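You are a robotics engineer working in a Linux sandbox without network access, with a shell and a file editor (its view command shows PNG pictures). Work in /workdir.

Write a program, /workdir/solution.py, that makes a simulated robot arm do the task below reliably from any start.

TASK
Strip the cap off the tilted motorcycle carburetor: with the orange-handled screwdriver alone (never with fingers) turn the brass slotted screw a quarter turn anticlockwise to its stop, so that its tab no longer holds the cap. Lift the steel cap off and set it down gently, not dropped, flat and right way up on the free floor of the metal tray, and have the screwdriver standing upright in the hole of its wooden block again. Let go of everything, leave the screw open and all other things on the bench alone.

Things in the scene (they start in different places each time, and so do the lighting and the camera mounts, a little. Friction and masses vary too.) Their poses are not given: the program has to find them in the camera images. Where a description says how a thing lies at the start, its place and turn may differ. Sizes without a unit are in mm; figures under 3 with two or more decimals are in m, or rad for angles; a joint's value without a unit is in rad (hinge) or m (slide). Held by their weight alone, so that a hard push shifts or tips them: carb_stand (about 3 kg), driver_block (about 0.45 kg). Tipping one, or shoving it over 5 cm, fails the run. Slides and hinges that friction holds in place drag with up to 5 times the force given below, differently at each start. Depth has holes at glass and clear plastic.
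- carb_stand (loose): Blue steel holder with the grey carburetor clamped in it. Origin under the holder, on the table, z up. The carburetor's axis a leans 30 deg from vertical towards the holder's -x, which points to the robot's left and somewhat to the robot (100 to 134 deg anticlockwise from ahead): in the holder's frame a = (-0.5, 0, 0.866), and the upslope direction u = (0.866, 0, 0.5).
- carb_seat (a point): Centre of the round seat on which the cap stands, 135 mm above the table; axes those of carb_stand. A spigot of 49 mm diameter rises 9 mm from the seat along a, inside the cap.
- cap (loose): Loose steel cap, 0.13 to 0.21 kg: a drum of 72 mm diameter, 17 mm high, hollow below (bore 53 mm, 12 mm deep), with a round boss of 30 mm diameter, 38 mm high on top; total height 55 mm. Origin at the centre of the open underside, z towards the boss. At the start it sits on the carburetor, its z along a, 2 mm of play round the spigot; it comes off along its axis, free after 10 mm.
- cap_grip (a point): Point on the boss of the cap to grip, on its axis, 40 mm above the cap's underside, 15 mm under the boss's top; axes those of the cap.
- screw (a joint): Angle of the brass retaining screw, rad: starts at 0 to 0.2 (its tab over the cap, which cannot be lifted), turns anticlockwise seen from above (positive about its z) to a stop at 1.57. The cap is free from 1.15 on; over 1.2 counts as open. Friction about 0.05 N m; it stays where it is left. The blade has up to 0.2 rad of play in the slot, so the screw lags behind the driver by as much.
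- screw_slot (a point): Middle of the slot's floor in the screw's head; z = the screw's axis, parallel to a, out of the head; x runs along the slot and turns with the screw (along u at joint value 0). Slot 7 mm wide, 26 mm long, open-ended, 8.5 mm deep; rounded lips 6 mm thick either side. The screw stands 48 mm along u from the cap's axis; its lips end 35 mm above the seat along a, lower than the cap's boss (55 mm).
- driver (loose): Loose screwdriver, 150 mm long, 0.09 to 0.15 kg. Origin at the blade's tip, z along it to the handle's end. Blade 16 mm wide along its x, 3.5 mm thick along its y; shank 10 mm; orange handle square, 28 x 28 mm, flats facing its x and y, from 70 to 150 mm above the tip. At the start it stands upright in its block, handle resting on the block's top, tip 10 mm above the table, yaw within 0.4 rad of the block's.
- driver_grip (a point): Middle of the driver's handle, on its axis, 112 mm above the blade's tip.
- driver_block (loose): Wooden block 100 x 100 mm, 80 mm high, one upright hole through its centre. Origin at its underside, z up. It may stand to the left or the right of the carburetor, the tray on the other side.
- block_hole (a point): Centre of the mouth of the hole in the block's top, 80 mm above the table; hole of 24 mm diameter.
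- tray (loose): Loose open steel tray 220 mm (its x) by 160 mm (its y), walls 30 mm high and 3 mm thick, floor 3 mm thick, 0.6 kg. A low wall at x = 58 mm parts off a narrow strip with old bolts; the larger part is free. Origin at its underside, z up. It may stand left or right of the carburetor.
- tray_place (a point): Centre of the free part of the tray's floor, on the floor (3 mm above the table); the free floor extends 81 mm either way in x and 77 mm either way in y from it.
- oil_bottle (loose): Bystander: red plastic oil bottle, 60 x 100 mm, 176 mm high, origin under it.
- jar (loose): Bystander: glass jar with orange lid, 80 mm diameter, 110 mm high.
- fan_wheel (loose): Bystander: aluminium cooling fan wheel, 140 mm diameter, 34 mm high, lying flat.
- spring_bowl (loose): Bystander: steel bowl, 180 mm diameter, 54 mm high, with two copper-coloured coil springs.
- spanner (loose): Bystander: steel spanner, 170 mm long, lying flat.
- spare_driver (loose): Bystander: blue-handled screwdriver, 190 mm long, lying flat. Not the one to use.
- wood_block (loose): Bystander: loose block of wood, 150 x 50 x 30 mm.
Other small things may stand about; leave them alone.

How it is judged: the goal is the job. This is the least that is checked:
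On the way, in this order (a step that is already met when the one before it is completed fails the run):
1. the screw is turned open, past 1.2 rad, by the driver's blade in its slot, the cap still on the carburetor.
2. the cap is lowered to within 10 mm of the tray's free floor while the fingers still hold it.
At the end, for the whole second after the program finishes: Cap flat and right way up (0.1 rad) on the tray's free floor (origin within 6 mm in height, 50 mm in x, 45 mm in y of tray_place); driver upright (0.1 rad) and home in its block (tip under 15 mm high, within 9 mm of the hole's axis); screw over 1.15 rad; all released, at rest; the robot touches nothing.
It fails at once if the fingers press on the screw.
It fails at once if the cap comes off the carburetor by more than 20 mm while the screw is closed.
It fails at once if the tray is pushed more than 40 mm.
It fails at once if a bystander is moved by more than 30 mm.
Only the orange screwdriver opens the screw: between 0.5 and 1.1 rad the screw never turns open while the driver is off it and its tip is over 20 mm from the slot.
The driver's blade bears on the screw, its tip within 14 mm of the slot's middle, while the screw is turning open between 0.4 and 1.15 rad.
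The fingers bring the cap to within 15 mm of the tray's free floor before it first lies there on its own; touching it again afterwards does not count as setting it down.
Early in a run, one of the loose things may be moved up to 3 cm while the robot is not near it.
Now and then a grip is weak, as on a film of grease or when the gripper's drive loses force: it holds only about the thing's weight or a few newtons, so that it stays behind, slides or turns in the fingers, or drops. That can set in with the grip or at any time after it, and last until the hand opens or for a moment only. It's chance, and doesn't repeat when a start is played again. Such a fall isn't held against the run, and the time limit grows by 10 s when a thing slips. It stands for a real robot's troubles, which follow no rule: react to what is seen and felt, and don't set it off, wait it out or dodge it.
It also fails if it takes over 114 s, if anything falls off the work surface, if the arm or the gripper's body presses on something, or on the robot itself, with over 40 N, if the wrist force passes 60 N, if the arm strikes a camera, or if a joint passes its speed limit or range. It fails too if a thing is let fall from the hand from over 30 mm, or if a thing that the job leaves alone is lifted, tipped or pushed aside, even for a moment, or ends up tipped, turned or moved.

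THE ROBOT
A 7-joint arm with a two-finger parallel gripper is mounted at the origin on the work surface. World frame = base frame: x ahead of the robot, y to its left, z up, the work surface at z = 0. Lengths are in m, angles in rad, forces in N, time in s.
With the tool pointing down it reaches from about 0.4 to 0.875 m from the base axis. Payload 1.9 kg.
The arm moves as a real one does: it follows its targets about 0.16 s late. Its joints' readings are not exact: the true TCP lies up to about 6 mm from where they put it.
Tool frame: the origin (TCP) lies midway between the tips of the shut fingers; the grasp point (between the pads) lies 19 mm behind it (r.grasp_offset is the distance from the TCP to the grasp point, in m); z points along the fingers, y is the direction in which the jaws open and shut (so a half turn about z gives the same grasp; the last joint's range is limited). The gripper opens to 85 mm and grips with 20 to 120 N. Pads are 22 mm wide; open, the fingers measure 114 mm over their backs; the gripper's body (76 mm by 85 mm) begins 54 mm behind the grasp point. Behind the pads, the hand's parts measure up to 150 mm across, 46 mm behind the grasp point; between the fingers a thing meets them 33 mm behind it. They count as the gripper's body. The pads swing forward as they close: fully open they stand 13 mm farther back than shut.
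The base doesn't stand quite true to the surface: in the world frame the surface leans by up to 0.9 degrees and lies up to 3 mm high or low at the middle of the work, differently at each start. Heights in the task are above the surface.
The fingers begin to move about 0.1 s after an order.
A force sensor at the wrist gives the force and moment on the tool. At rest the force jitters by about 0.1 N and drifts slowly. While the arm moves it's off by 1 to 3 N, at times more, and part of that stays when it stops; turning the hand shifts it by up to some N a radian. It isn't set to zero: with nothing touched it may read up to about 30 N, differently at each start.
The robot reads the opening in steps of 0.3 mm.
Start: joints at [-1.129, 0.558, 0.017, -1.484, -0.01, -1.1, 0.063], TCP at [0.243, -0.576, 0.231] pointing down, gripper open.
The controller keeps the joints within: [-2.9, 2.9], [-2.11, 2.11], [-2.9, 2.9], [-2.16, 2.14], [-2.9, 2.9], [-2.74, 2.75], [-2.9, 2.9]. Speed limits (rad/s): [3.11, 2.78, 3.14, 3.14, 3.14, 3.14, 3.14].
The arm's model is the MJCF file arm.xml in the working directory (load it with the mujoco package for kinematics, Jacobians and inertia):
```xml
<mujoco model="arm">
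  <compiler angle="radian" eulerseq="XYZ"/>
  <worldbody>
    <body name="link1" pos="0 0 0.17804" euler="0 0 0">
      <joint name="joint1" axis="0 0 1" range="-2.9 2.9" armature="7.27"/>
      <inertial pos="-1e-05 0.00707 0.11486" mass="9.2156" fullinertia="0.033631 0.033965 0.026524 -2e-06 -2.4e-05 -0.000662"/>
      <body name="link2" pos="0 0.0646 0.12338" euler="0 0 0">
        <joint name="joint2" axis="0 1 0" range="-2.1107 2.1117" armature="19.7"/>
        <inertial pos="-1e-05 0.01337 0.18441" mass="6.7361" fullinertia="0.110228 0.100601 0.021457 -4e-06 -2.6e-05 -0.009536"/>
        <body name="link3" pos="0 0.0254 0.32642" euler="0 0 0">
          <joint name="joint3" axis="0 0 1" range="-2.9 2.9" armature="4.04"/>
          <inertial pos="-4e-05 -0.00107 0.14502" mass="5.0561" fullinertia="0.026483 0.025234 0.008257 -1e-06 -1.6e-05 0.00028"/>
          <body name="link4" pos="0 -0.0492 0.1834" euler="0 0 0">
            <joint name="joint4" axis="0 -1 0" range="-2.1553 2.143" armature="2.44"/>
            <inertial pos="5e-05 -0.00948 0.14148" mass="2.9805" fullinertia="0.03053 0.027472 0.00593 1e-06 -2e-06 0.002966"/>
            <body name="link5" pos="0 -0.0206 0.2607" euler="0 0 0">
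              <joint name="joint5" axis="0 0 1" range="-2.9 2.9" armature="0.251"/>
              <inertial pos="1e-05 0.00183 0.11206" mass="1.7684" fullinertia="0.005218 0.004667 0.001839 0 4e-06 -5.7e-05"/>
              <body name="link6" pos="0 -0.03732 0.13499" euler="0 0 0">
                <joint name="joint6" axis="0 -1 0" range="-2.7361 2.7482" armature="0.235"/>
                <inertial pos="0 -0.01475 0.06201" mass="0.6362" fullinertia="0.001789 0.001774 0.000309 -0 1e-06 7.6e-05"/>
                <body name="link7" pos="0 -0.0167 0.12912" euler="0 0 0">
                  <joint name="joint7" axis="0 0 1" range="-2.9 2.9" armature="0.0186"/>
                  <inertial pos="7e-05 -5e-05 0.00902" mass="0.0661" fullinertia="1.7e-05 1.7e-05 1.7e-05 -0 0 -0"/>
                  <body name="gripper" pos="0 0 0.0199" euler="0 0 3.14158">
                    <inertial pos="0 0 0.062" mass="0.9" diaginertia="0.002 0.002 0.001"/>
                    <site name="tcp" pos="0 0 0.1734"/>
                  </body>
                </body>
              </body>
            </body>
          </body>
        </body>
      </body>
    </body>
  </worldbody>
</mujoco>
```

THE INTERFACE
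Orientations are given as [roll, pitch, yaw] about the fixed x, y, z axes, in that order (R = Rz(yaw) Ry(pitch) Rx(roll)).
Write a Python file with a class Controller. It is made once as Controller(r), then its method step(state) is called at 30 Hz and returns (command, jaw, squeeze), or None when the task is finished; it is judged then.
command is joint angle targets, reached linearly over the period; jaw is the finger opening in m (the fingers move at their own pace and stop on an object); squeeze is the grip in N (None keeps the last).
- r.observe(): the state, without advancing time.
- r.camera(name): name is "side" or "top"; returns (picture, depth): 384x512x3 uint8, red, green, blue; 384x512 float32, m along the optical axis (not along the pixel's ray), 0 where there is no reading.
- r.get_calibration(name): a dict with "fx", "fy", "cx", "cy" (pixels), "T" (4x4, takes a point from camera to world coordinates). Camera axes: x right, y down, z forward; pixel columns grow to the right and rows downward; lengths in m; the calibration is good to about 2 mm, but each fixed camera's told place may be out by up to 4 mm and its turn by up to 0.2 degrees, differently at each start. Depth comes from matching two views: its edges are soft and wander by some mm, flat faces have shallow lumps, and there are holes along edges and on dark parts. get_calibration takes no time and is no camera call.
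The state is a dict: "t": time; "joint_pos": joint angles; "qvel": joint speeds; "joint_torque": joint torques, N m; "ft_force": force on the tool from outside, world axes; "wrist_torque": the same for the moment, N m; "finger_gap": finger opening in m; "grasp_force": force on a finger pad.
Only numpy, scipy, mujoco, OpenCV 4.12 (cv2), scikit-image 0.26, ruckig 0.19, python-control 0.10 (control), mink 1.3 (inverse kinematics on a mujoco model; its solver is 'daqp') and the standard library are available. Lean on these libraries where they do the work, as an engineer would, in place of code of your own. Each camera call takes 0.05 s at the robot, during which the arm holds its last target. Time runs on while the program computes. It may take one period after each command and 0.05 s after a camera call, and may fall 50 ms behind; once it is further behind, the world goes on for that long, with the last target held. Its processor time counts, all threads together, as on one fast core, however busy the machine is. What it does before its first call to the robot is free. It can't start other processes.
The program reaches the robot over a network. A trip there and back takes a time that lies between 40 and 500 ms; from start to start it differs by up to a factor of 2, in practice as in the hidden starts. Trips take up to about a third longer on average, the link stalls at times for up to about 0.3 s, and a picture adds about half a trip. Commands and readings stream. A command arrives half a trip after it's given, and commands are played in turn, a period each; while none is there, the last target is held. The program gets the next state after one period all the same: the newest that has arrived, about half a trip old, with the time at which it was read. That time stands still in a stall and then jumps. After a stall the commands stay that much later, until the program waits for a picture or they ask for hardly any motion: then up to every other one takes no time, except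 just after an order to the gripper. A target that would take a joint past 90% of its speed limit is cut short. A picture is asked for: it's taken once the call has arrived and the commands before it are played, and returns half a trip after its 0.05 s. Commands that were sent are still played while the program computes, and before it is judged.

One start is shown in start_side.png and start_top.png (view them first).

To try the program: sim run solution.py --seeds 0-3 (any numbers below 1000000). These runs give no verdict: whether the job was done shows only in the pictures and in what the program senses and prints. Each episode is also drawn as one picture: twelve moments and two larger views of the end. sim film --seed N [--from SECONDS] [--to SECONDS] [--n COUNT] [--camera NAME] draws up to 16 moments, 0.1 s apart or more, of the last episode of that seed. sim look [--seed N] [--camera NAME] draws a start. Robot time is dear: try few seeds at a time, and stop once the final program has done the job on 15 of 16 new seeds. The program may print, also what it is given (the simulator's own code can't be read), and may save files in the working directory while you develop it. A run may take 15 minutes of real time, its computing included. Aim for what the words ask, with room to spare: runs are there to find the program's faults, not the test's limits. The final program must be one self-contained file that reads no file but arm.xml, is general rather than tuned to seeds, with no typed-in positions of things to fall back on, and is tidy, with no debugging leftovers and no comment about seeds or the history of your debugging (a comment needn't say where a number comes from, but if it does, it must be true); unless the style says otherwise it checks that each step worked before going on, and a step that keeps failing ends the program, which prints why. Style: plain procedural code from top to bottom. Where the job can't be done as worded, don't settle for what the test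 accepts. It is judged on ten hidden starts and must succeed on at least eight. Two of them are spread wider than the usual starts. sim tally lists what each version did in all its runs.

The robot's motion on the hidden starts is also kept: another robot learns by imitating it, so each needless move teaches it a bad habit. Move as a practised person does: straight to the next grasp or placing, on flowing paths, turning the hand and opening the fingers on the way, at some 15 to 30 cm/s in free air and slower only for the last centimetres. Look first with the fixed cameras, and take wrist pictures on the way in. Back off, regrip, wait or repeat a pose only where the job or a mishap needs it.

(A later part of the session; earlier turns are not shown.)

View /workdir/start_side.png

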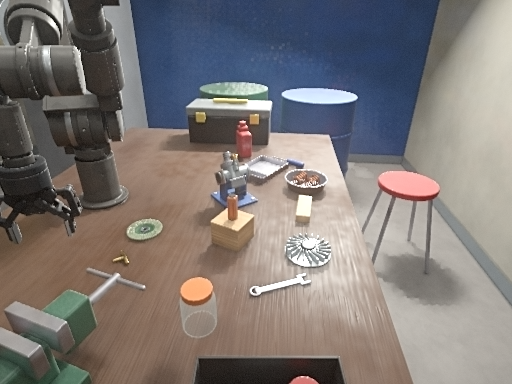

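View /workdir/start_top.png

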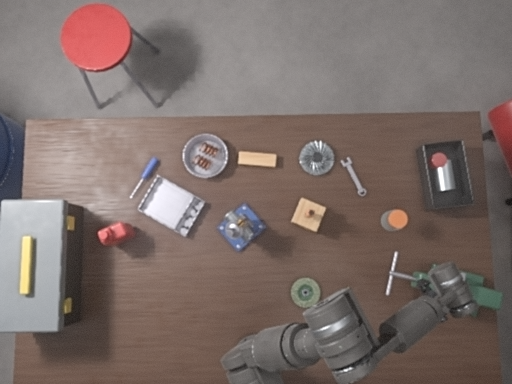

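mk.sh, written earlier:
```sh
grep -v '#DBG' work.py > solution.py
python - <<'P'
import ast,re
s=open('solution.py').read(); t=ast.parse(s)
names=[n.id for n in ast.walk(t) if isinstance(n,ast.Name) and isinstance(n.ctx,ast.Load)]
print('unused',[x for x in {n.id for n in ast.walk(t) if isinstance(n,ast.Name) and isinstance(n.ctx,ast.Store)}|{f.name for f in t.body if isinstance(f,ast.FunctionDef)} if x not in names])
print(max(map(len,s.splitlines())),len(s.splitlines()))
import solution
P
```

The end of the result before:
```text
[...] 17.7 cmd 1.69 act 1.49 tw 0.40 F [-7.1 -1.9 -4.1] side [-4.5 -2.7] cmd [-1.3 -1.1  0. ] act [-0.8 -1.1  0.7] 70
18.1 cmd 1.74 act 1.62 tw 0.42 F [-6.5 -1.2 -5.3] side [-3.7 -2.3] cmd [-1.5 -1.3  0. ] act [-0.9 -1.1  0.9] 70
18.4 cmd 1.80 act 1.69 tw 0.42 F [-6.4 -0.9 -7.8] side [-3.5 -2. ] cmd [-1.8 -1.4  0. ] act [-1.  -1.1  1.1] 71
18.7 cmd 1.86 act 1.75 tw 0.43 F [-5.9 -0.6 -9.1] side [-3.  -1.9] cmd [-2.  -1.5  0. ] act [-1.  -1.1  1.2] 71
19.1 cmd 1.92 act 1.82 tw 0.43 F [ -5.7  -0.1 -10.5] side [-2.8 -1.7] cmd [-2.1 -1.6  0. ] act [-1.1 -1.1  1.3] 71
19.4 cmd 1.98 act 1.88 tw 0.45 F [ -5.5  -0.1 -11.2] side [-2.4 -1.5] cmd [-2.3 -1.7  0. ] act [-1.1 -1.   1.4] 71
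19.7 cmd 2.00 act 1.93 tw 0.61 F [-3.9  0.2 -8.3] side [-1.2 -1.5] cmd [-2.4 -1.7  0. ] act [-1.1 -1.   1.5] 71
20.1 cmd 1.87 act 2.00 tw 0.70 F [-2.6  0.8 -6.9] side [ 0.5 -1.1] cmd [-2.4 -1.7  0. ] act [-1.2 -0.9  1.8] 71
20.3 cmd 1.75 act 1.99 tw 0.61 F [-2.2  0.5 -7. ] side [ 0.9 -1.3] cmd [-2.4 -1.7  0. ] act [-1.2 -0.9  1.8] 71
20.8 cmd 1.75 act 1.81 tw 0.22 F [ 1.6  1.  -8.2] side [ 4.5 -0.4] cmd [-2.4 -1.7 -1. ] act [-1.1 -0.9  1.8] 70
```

```bash
cd /workdir && cat > t11.py <<'E'
import sys,rd
from off import *
for n in sys.argv[1:]:
    L=setup(n); S=L['steps']; idx=[i for i,s in enumerate(S) if 'turn_screw' in s['where']]
    if not idx: continue
    idx=[i for i in idx if i<idx[0]+300]
    R0=S[idx[0]]['crot']; T0=S[idx[0]]['wrist_torque']; A=[];T=[]; out=[]
    for i in idx:
        s=S[i]; R=tool_pose(s['joint_pos'])[1]; a=-Rotation.from_matrix(R@R0.T).as_rotvec()@R0[:,2]; t=(s['wrist_torque']-T0)@R[:,2]
        if A and a<max(A)-.01: break
        A.append(a);T.append(t)
        if a>1.4:
            m=(np.array(A)>a-.7)&(np.array(A)<a-.1)
            out.append((a,t-np.polyval(np.polyfit(np.array(A)[m],np.array(T)[m],1),a)))
    print(n,' '.join('%.2f:%+.2f'%o for o in out[::4]))
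E
python t11.py 47743 22257 40619 46842 62448 86924 59091 37123 98363 59952 38287 54711
```

```text
47743 1.40:+0.01 1.41:+0.02 1.42:+0.00 1.43:+0.00 1.44:+0.01 1.46:+0.01 1.48:+0.01 1.50:-0.00 1.52:+0.00 1.53:+0.01 1.54:+0.00 1.56:-0.00 1.58:-0.00 1.60:-0.00 1.61:+0.00 1.63:+0.00 1.64:-0.00 1.66:-0.00 1.67:+0.00
22257 1.41:-0.01 1.45:-0.02 1.49:-0.01 1.51:-0.02 1.54:-0.03 1.56:-0.02 1.58:-0.01 1.60:-0.01 1.62:-0.02 1.63:-0.01 1.65:-0.01 1.66:-0.00 1.68:-0.01 1.70:-0.01 1.71:-0.00 1.74:-0.00 1.76:+0.00 1.77:+0.01 1.80:+0.01 1.82:+0.08 1.82:+0.09 1.85:+0.17 1.87:+0.22 1.88:+0.24 1.88:+0.22
40619 1.40:-0.01 1.46:-0.00 1.53:+0.00 1.61:-0.00 1.65:-0.02 1.66:-0.02 1.70:-0.02 1.71:-0.02 1.73:-0.02 1.75:-0.01 1.77:-0.00 1.78:-0.00 1.80:-0.01 1.83:-0.01 1.84:+0.01 1.86:+0.04 1.88:+0.07 1.90:+0.08 1.92:+0.09 1.95:+0.15 1.98:+0.18 2.00:+0.23 2.02:+0.26 2.04:+0.23 2.03:+0.16
46842 1.41:-0.00 1.51:-0.00 1.56:+0.00 1.61:-0.01 1.66:+0.00 1.68:-0.01 1.71:-0.01 1.73:-0.01 1.75:-0.00 1.78:-0.00 1.79:+0.01 1.82:+0.00 1.84:-0.00 1.87:+0.00 1.89:+0.00 1.92:+0.02 1.94:+0.03 1.96:+0.01 1.99:+0.02 2.01:+0.03 2.03:+0.04 2.06:+0.02 2.08:+0.02 2.11:+0.02 2.12:+0.01 2.12:+0.01
62448 1.41:-0.01 1.47:-0.00 1.52:-0.01 1.57:-0.01 1.63:-0.01 1.65:-0.03 1.69:-0.02 1.72:-0.01 1.74:-0.02 1.76:+0.01 1.77:+0.03 1.81:+0.10 1.83:+0.09 1.85:+0.07 1.86:+0.03
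86924 1.42:+0.03 1.49:+0.02 1.56:+0.02 1.61:+0.01 1.63:+0.02 1.67:+0.02 1.69:+0.02 1.72:+0.02 1.74:+0.01 1.77:+0.02 1.79:+0.03 1.82:+0.02 1.84:+0.11 1.86:+0.17 1.88:+0.21 1.91:+0.28 1.93:+0.35 1.93:+0.36
59091 1.41:-0.04 1.50:-0.03 1.56:-0.03 1.61:-0.03 1.65:-0.01 1.68:-0.02 1.70:-0.01 1.72:-0.04 1.75:-0.02 1.77:-0.02 1.80:+0.04 1.82:+0.10 1.83:+0.12 1.84:+0.16 1.86:+0.20 1.87:+0.20
37123 1.40:-0.00 1.45:+0.00 1.55:-0.00 1.60:+0.00 1.64:-0.01 1.67:-0.01 1.69:+0.00 1.72:-0.02 1.75:-0.01 1.76:+0.00 1.79:-0.01 1.81:+0.01 1.83:+0.06 1.86:+0.14 1.87:+0.17 1.89:+0.20 1.92:+0.31 1.93:+0.29 1.92:+0.22
98363 1.41:-0.00 1.49:-0.00 1.56:-0.00 1.57:-0.01 1.61:-0.01 1.64:-0.01 1.67:-0.00 1.70:-0.00 1.72:+0.01 1.74:+0.00 1.75:+0.00 1.78:-0.01 1.80:-0.00 1.82:+0.00 1.86:+0.10 1.87:+0.12 1.91:+0.17 1.93:+0.18 1.95:+0.16 1.95:+0.13 1.94:+0.08
59952 1.41:-0.00 1.48:-0.01 1.55:-0.01 1.59:-0.01 1.63:-0.01 1.66:-0.00 1.69:-0.00 1.71:+0.00 1.74:+0.00 1.76:+0.00 1.79:+0.01 1.81:-0.00 1.83:+0.01 1.86:+0.00 1.88:+0.01 1.90:+0.07 1.93:+0.13 1.95:+0.16 1.98:+0.24 2.00:+0.23 2.00:+0.23
38287 1.41:+0.02 1.47:+0.00 1.52:+0.02 1.55:+0.02 1.58:+0.03 1.61:+0.03 1.62:+0.03 1.62:+0.03 1.67:+0.02 1.68:+0.03 1.70:+0.02 1.71:+0.02 1.74:+0.01 1.76:+0.02 1.78:+0.09 1.81:+0.16 1.83:+0.17 1.85:+0.20 1.88:+0.22 1.89:+0.19
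54711 1.40:+0.01 1.45:+0.01 1.50:+0.01 1.58:+0.02 1.61:+0.01 1.66:-0.01 1.68:-0.01 1.71:-0.00 1.73:+0.00 1.76:-0.01 1.78:-0.00 1.80:-0.00 1.83:+0.06 1.85:+0.10 1.88:+0.17 1.90:+0.14 1.92:+0.13 1.93:+0.08
```

```bash
cd /workdir && python - <<'E'
from ed import *
between("def turn_screw():","    if weak() and not empty():",'''def extra_torque(history):
    """How far the last of the (angle, torque) readings lies above their trend, which is the sensor's drift."""
    angles, torques = np.array(history).T
    earlier = (angles > angles[-1] - 0.7) & (angles < angles[-1] - 0.1)
    return torques[-1] - np.polyval(np.polyfit(angles[earlier], torques[earlier], 1), angles[-1])


def turn_screw():
    """Turn until the stop is felt, letting the slot guide the blade. The top camera checks the result later."""
    axis, start = -bot.rot[:, 2], bot.rot
    expected = SCREW_STOP + SCREW_LAG - scene.screw
    angle, turned, rate, history = 0.0, 0.0, 0.0, []
    while angle < expected + 0.35 and twisting() < 0.8 + TORQUE_DRIFT * turned:
        if bot.fresh:
            history.append((turned, twisting()))
            if turned > expected - 0.2 and extra_torque(history) > 0.07:
                break
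            ease = np.clip(2.0 - np.linalg.norm(side_force()) / 6, 0.3, 1)
            rate = min(rate + 1.0 * DT, np.clip(2.0 * (expected - angle), 0.18, 0.6 * ease))
            angle += rate * DT
            command(aimed() + give_way(1.5), turn(axis, rate * DT) @ bot.rot)
        yield
        turned = Rotation.from_matrix(tool_pose(bot.state["joint_pos"])[1] @ start.T).as_rotvec() @ axis
    print('turn', round(angle, 2), round(turned, 2), round(twisting(), 2), round(extra_torque(history), 2))  #DBG
    if turned > expected - 0.25:
        scene.screw = SCREW_STOP
    yield from move((aimed(), turn(axis, turned - 0.12) @ start, NEAR))  # eases the blade off the slot's walls
''')
rep("GIVE = 0.0003","TORQUE_DRIFT = 0.7  # N m per rad that turning the hand may add to the torque reading\nGIVE = 0.0003")
rep('''def slot_pose():
    """The slot's floor as the camera has it, the screw's axis and the slot's direction."""
    seat, axis, upslope = carb_frame()
    return seat + SCREW_FROM_CAP * upslope + SLOT_FLOOR * axis, axis, turn(axis, scene.screw) @ upslope
''','''def slot_pose(angle=SCREW_START):
    """The slot's floor as the camera has it, the screw's axis and the slot's direction at this angle."""
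    seat, axis, upslope = carb_frame()
    return seat + SCREW_FROM_CAP * upslope + SLOT_FLOOR * axis, axis, turn(axis, angle) @ upslope
''')
rep('''Gives the point of contact."""
    slot, axis, along = slot_pose()''','''Gives the point of contact."""
    slot, axis, along = slot_pose(scene.screw)''')
rep('''        scene.lips_above = height - 0.002  # should the screw not turn, this was a lip after all
''','')
between("    for _ in range(TRIES):\n        try:\n            yield from pick_driver()",'    raise Stop("the screw could not','''    for _ in range(TRIES):
        before, seated_at = scene.screw, None
        try:
            yield from pick_driver()
            yield from carry_to_screw()
            contact = yield from insert_blade()
            slot, axis, _ = slot_pose()
            seated_at, scene.offset = (contact + scene.offset - slot) @ axis, slot - contact
            yield from turn_screw()
        except Mishap as mishap:
            print("Trying again:", mishap)
        yield from return_driver()
        if scene.screw == SCREW_STOP:
            return
        if seated_at is not None:
            print(f"Trying again: the screw stands at {scene.screw:.1f} rad")
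            if not bot.slipped and scene.screw < before + 0.2:  # the blade stood on a lip after all
                scene.lips_above = min(scene.lips_above, seated_at - 0.002)
''')
rep("            print(mishap)\n",'            print("Trying again:", mishap)\n')
save()
E
cat > hook.py <<'E'

_hs=handle_shift; _k=[0]
def handle_shift(top,tip,rot):
    s=_hs(top,tip,rot); _k[0]+=1
    return s+rot[:,1]*.0065 if _k[0]==1 else s
_tw=twisting
def twisting():
    if _k[0]==1 and bot.tool[2]>.09:
        slot,axis,along=slot_pose()
        if abs(bot.rot[:,0]@along)<np.cos(.85): return 5
    return _tw()
def move_cap():
    raise Stop('test'); yield
E
cat work.py hook.py logger.py > dev.py; sim run dev.py --seeds 12; python pk.py 07476;  python t5.py 07476
```

```text
seed 12: ran (66.7 s, 0.48 s of it while the program computed)
  peaks (forces smoothed over 0.04 s; joint_speed as a share of its limit): {'wrist_N': 23.09, 'joint_speed': 0.31}
  printed:
    log data/run_07476.pk
    [ 0.56  -0.046 -1.054] [0.583 0.342 0.188] [ 0.495 -0.292  2.555]
    handle moved [-1.5  1.8] hand [-3.7 -2.8]
    c1 [8.  0.3] 0.15
    gap 0.027248
    blob 70 632
    stand [0.  1.5 0.3]
    block [-0.1 -0.  -0.1]
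    tray [-0.1  0.   1.5]
    shift [3.4 2.7 0. ]
    contact [ 0.1  0.  -8.9] [-0.3  0.5  0. ]
    contact None [-0. -0. -0.]
    wall [-0.5  8.1 -3.2]
    turn 0.86 0.6 5 0.02
    stand [ 0.4 -2.5  4.1]
    block [ 0.1 -0.1 -3.5]
    tray [-0.  0. -2.]
    slot 0.6 0.59 0.32 0.07
    home vs pick [0.  0.1 0. ]
    hole None [ 0.  -0.1  0. ]
    home [0.  0.2 0.3]
    Trying again: the screw stands at 0.6 rad
    handle moved [2.  3.6] hand [-3.9 -0.6]
    c1 [4.4 0. ] 0.15
    gap 0.027248
    WEAK 37.2583 45.31125068664551
    Trying again: the grip on the driver gave way
    home None
    handle moved [4.3 6.3] hand [-0.4 -2.1]
    c1 [ 5.3 -0.5] 0.15
    gap 0.027248
    blob 71 650
    stand [-0.2  0.9  2.9]
    block [-0.1  0.1  3.5]
    tray [ 0.   0.  -0.2]
    shift [ 3.3 -4.2 -0. ]
    contact [ 0.1 -0.  -0.6] [-0.5  0.3  0. ]
    turn 1.44 1.36 1.13 0.08
    stand [ 0.3 -1.  -4.7]
    block [ 0.1 -0.1 -3.5]
    tray [-0.  -0.   0.8]
    slot 1.6 0.36 0.03 0.36
    home vs pick [-2.9  0.3 -0. ]
    hole None [-0.  0. -0.]
    home [-0.1  0.   0.2]
    The screw is open and the driver is back in its block.
    Stopped: test
seed 12 drawn, picture: /workdir/pics/film_49_12.png
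1 run
07476
      0.0  5.4 F  1.8 qv 0.63 open_screw/pick_driver/move
      5.5  0.1 F  1.1 qv 0.21 open_screw/pick_driver/wait
      5.6  2.5 F  1.6 qv 0.21 open_screw/pick_driver
      8.1  0.1 F  1.3 qv 0.05 open_screw/pick_driver/wait
      8.2  0.4 F  6.4 qv 0.05 open_screw/pick_driver/grip
      8.6  3.1 F 16.9 qv 0.96 open_screw/carry_to_screw/move
     11.7  0.2 F  1.5 qv 0.20 open_screw/carry_to_screw/wait
     11.9  1.3 F  1.1 qv 0.11 open_screw/insert_blade/lower_blade/move
     13.2  1.1 F  1.2 qv 0.08 open_screw/insert_blade/lower_blade/press
     14.3  1.4 F 21.4 qv 0.08 open_screw/insert_blade/lower_blade/move
     15.8  0.6 F  1.4 qv 0.09 open_screw/insert_blade/lower_blade/wait
     16.4  1.6 F  0.9 qv 0.01 open_screw/insert_blade/lower_blade/press
     18.0  0.8 F  1.7 qv 0.01 open_screw/insert_blade/press
     18.8  0.4 F  6.7 qv 0.02 open_screw/insert_blade/move
     19.2  1.1 F  7.0 qv 0.02 open_screw/insert_blade/press
     20.4  1.8 F 23.5 qv 0.56 open_screw/turn_screw
     22.2  1.1 F 15.3 qv 0.58 open_screw/turn_screw/move
     23.3  4.2 F 15.2 qv 0.62 open_screw/return_driver/enter_hole/move
     27.6  2.2 F  1.3 qv 0.07 open_screw/return_driver/enter_hole/press
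     29.9  1.2 F  1.8 qv 0.19 open_screw/return_driver/move
     31.1  1.2 F  2.4 qv 0.14 open_screw/return_driver/press
     32.3  0.3 F 13.7 qv 0.02 open_screw/return_driver/release
     32.8  1.0 F  2.2 qv 0.30 open_screw/pick_driver/move
     33.8  0.2 F  2.3 qv 0.28 open_screw/pick_driver/wait
     34.0  2.3 F  1.8 qv 0.19 open_screw/pick_driver
     36.3  0.0 F  0.8 qv 0.05 open_screw/pick_driver/wait
     36.3  0.7 F  1.2 qv 0.05 open_screw/pick_driver/grip
     37.0  0.2 F 10.7 qv 0.03 open_screw/carry_to_screw/move
     37.3  0.2 F  3.0 qv 0.00 open_screw/carry_to_screw/move/brake
     37.5  0.6 F  1.4 qv 0.09 open_screw/return_driver/move
     38.1  0.5 F  1.4 qv 0.05 open_screw/return_driver/release
     38.7  1.1 F  1.7 qv 0.30 open_screw/pick_driver/move
     39.7  0.1 F  1.9 qv 0.26 open_screw/pick_driver/wait
     39.9  2.4 F  1.9 qv 0.20 open_screw/pick_driver
     42.3  0.1 F  1.2 qv 0.05 open_screw/pick_driver/wait
     42.4  0.4 F  9.6 qv 0.05 open_screw/pick_driver/grip
     42.8  3.0 F 10.7 qv 0.95 open_screw/carry_to_screw/move
     46.0  0.1 F  1.5 qv 0.19 open_screw/carry_to_screw/wait
     46.1  1.9 F  1.1 qv 0.69 open_screw/insert_blade/lower_blade/move
     48.0  3.1 F  0.9 qv 0.41 open_screw/insert_blade/lower_blade/press
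     51.2  3.9 F 20.8 qv 0.58 open_screw/turn_screw
     55.1  0.9 F 13.2 qv 0.37 open_screw/turn_screw/move
     56.0  4.3 F 13.1 qv 0.54 open_screw/return_driver/enter_hole/move
     60.3  1.9 F  1.4 qv 0.08 open_screw/return_driver/enter_hole/press
     62.3  1.2 F  1.4 qv 0.19 open_screw/return_driver/move
     63.5  1.1 F  2.0 qv 0.12 open_screw/return_driver/press
     64.7  0.4 F 10.6 qv 0.02 open_screw/return_driver/release
     65.1  0.0 F  0.8 qv 0.00
```

```bash
cd /workdir && sh mk.sh && cat > ends.py <<'E'
import sys,glob,cv2,numpy as np,os
rows=[]
for s in sys.argv[1:]:
    f=max(glob.glob(f'pics/film_*_{s}.png'),key=os.path.getmtime); im=cv2.imread(f)[675:]
    a=im[130:340,120:460]; b=im[150:360,740:1000]
    r=cv2.resize(np.hstack([a,b]),None,fx=1.6,fy=1.6,interpolation=cv2.INTER_CUBIC); cv2.putText(r,s,(5,25),0,.9,(0,255,255),2); rows.append(r)
if len(rows)%2: rows.append(rows[0]*0)
cv2.imwrite('pics/z1.png',np.vstack([np.hstack(rows[i:i+2]) for i in range(0,len(rows),2)]))
E
sim run solution.py --seeds 16-19; python ends.py 13 14 15 16 17 18 19; sim tally | tail -1
```

View /workdir/pics/z1.png

```text
unused ['_']
120 967
seed 16: ran (45.64 s, 0.37 s of it while the program computed)
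  peaks (forces smoothed over 0.04 s; joint_speed as a share of its limit): {'wrist_N': 19.85, 'joint_speed': 0.32}
  printed:
    The screw is open and the driver is back in its block.
    The cap is in the tray.
seed 17: ran (44.72 s, 0.36 s of it while the program computed)
  peaks (forces smoothed over 0.04 s; joint_speed as a share of its limit): {'wrist_N': 25.11, 'joint_speed': 0.43}
  printed:
    The screw is open and the driver is back in its block.
    The cap is in the tray.
seed 18: ran (52.18 s, 0.38 s of it while the program computed)
  peaks (forces smoothed over 0.04 s; joint_speed as a share of its limit): {'wrist_N': 32.49, 'joint_speed': 0.33}
  printed:
    The screw is open and the driver is back in its block.
    The cap is in the tray.
seed 19: ran (45.99 s, 0.37 s of it while the program computed)
  peaks (forces smoothed over 0.04 s; joint_speed as a share of its limit): {'wrist_N': 24.27, 'joint_speed': 0.52}
  printed:
    The screw is open and the driver is back in its block.
    The cap is in the tray.
seed 16 drawn, picture: /workdir/pics/film_53_16.png
seed 17 drawn, picture: /workdir/pics/film_53_17.png
seed 18 drawn, picture: /workdir/pics/film_53_18.png
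seed 19 drawn, picture: /workdir/pics/film_53_19.png
4 run
version 18, solution.py as it stands: 4 runs, on seeds 16-19; peak wrist force 32 N, highest fall 0 mm, largest shift of a thing to be left alone 0 mm
```

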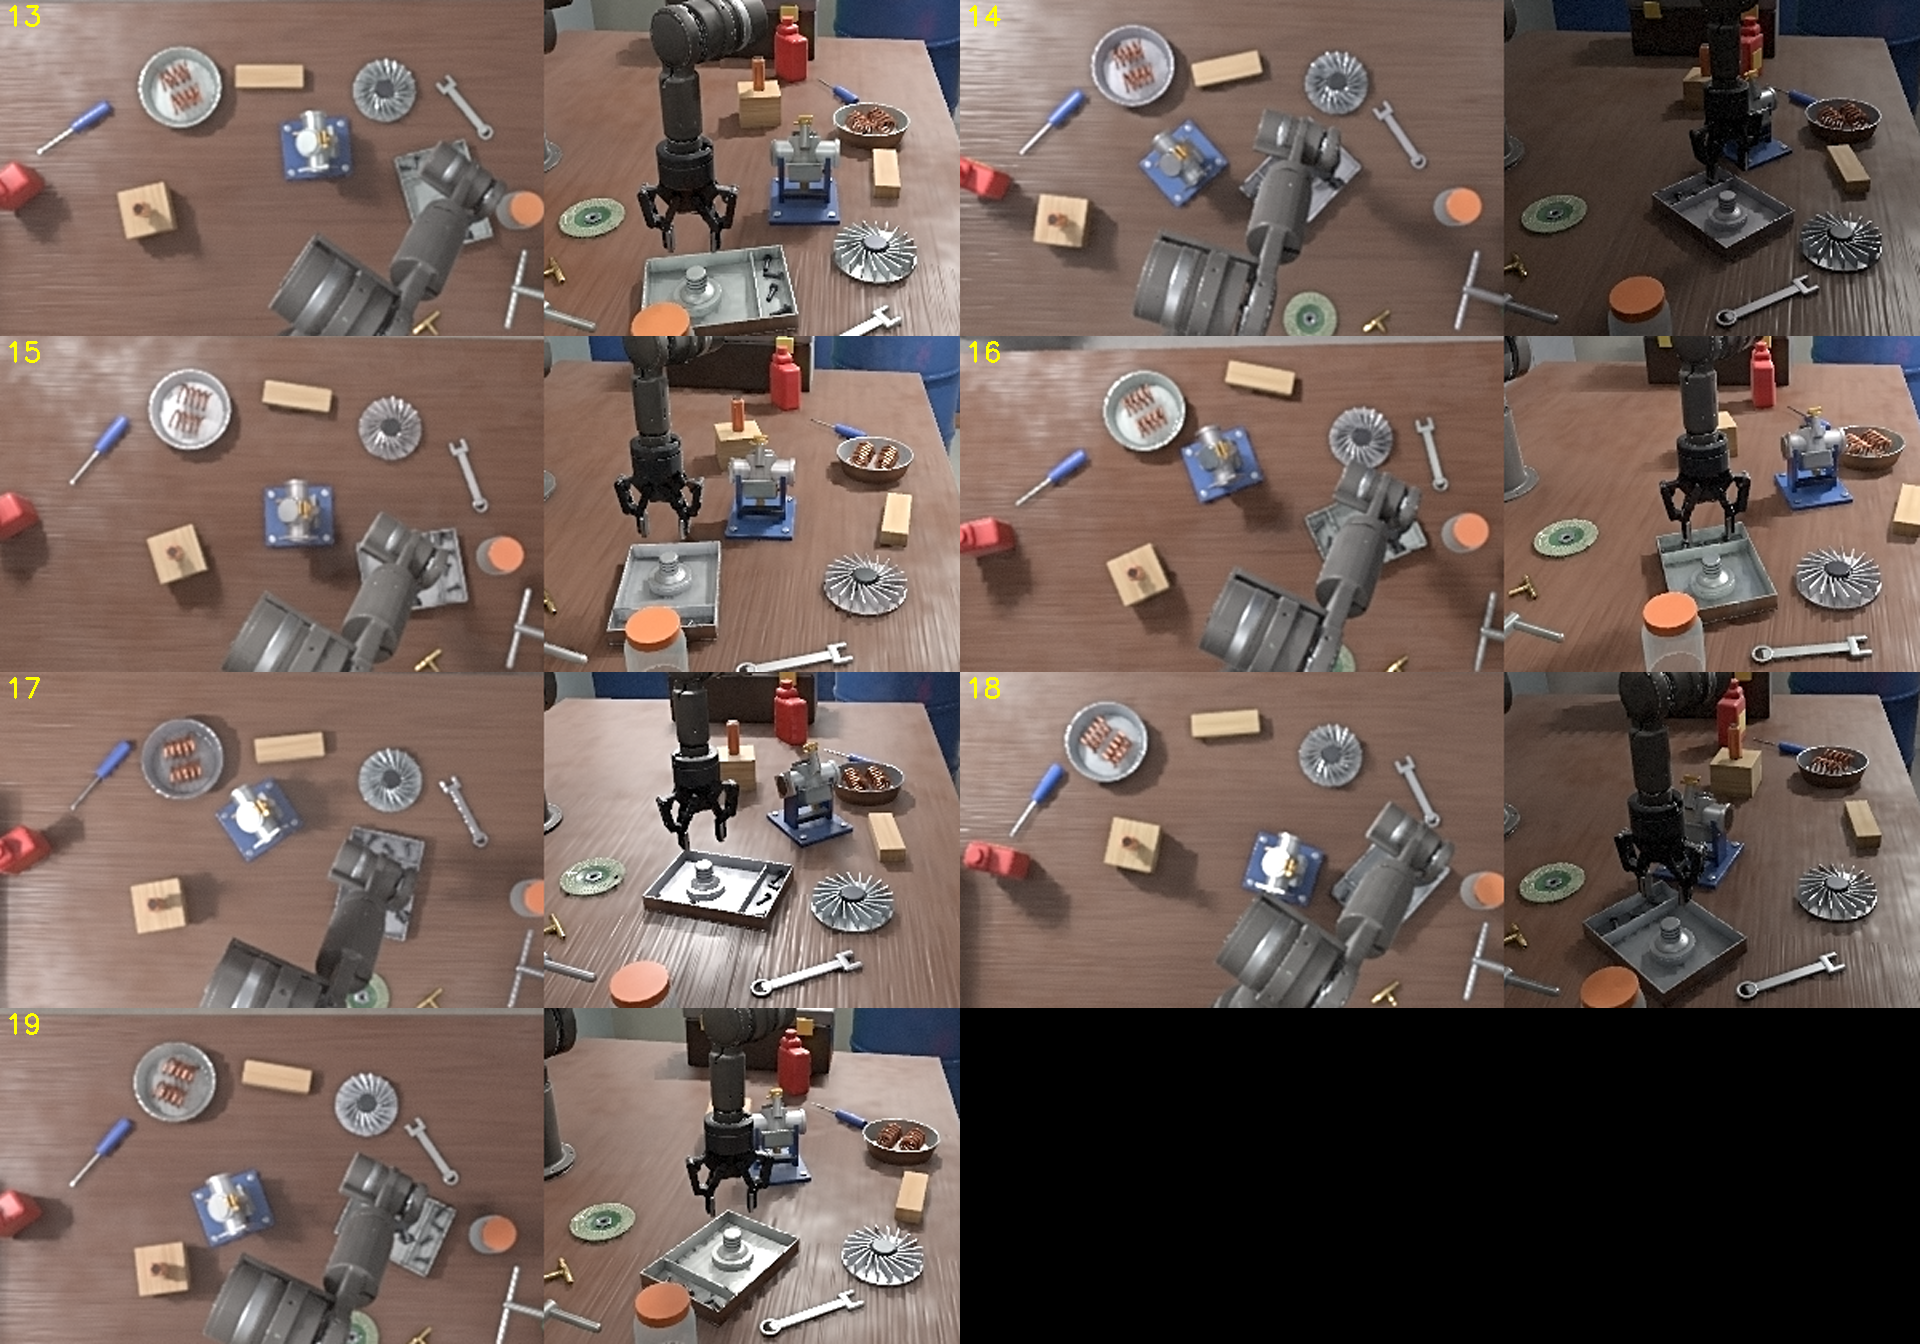

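```bash
cd /workdir && sim run solution.py --seeds 20-23; python ends.py 20 21 22 23; sim tally | tail -1
```

View /workdir/pics/z1.png

```text
seed 20: ran (44.62 s, 0.37 s of it while the program computed)
  peaks (forces smoothed over 0.04 s; joint_speed as a share of its limit): {'wrist_N': 22.89, 'joint_speed': 0.57}
  printed:
    The screw is open and the driver is back in its block.
    The cap is in the tray.
seed 21: ran (46.23 s, 0.36 s of it while the program computed)
  peaks (forces smoothed over 0.04 s; joint_speed as a share of its limit): {'wrist_N': 21.7, 'joint_speed': 0.52}
  printed:
    The screw is open and the driver is back in its block.
    The cap is in the tray.
seed 22: ran (54.73 s, 0.38 s of it while the program computed)
  peaks (forces smoothed over 0.04 s; joint_speed as a share of its limit): {'wrist_N': 33.17, 'joint_speed': 0.5}
  printed:
    Trying again: the grip on the driver gave way
    The screw is open and the driver is back in its block.
    The cap is in the tray.
seed 23: ran (46.74 s, 0.38 s of it while the program computed)
  peaks (forces smoothed over 0.04 s; joint_speed as a share of its limit): {'wrist_N': 23.3, 'joint_speed': 0.4}
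  printed:
    The screw is open and the driver is back in its block.
    The cap is in the tray.
seed 20 drawn, picture: /workdir/pics/film_57_20.png
seed 21 drawn, picture: /workdir/pics/film_57_21.png
seed 22 drawn, picture: /workdir/pics/film_57_22.png
seed 23 drawn, picture: /workdir/pics/film_57_23.png
4 run
version 18, solution.py as it stands: 8 runs, on seeds 16-23; peak wrist force 33 N, highest fall 0 mm, largest shift of a thing to be left alone 0 mm
```

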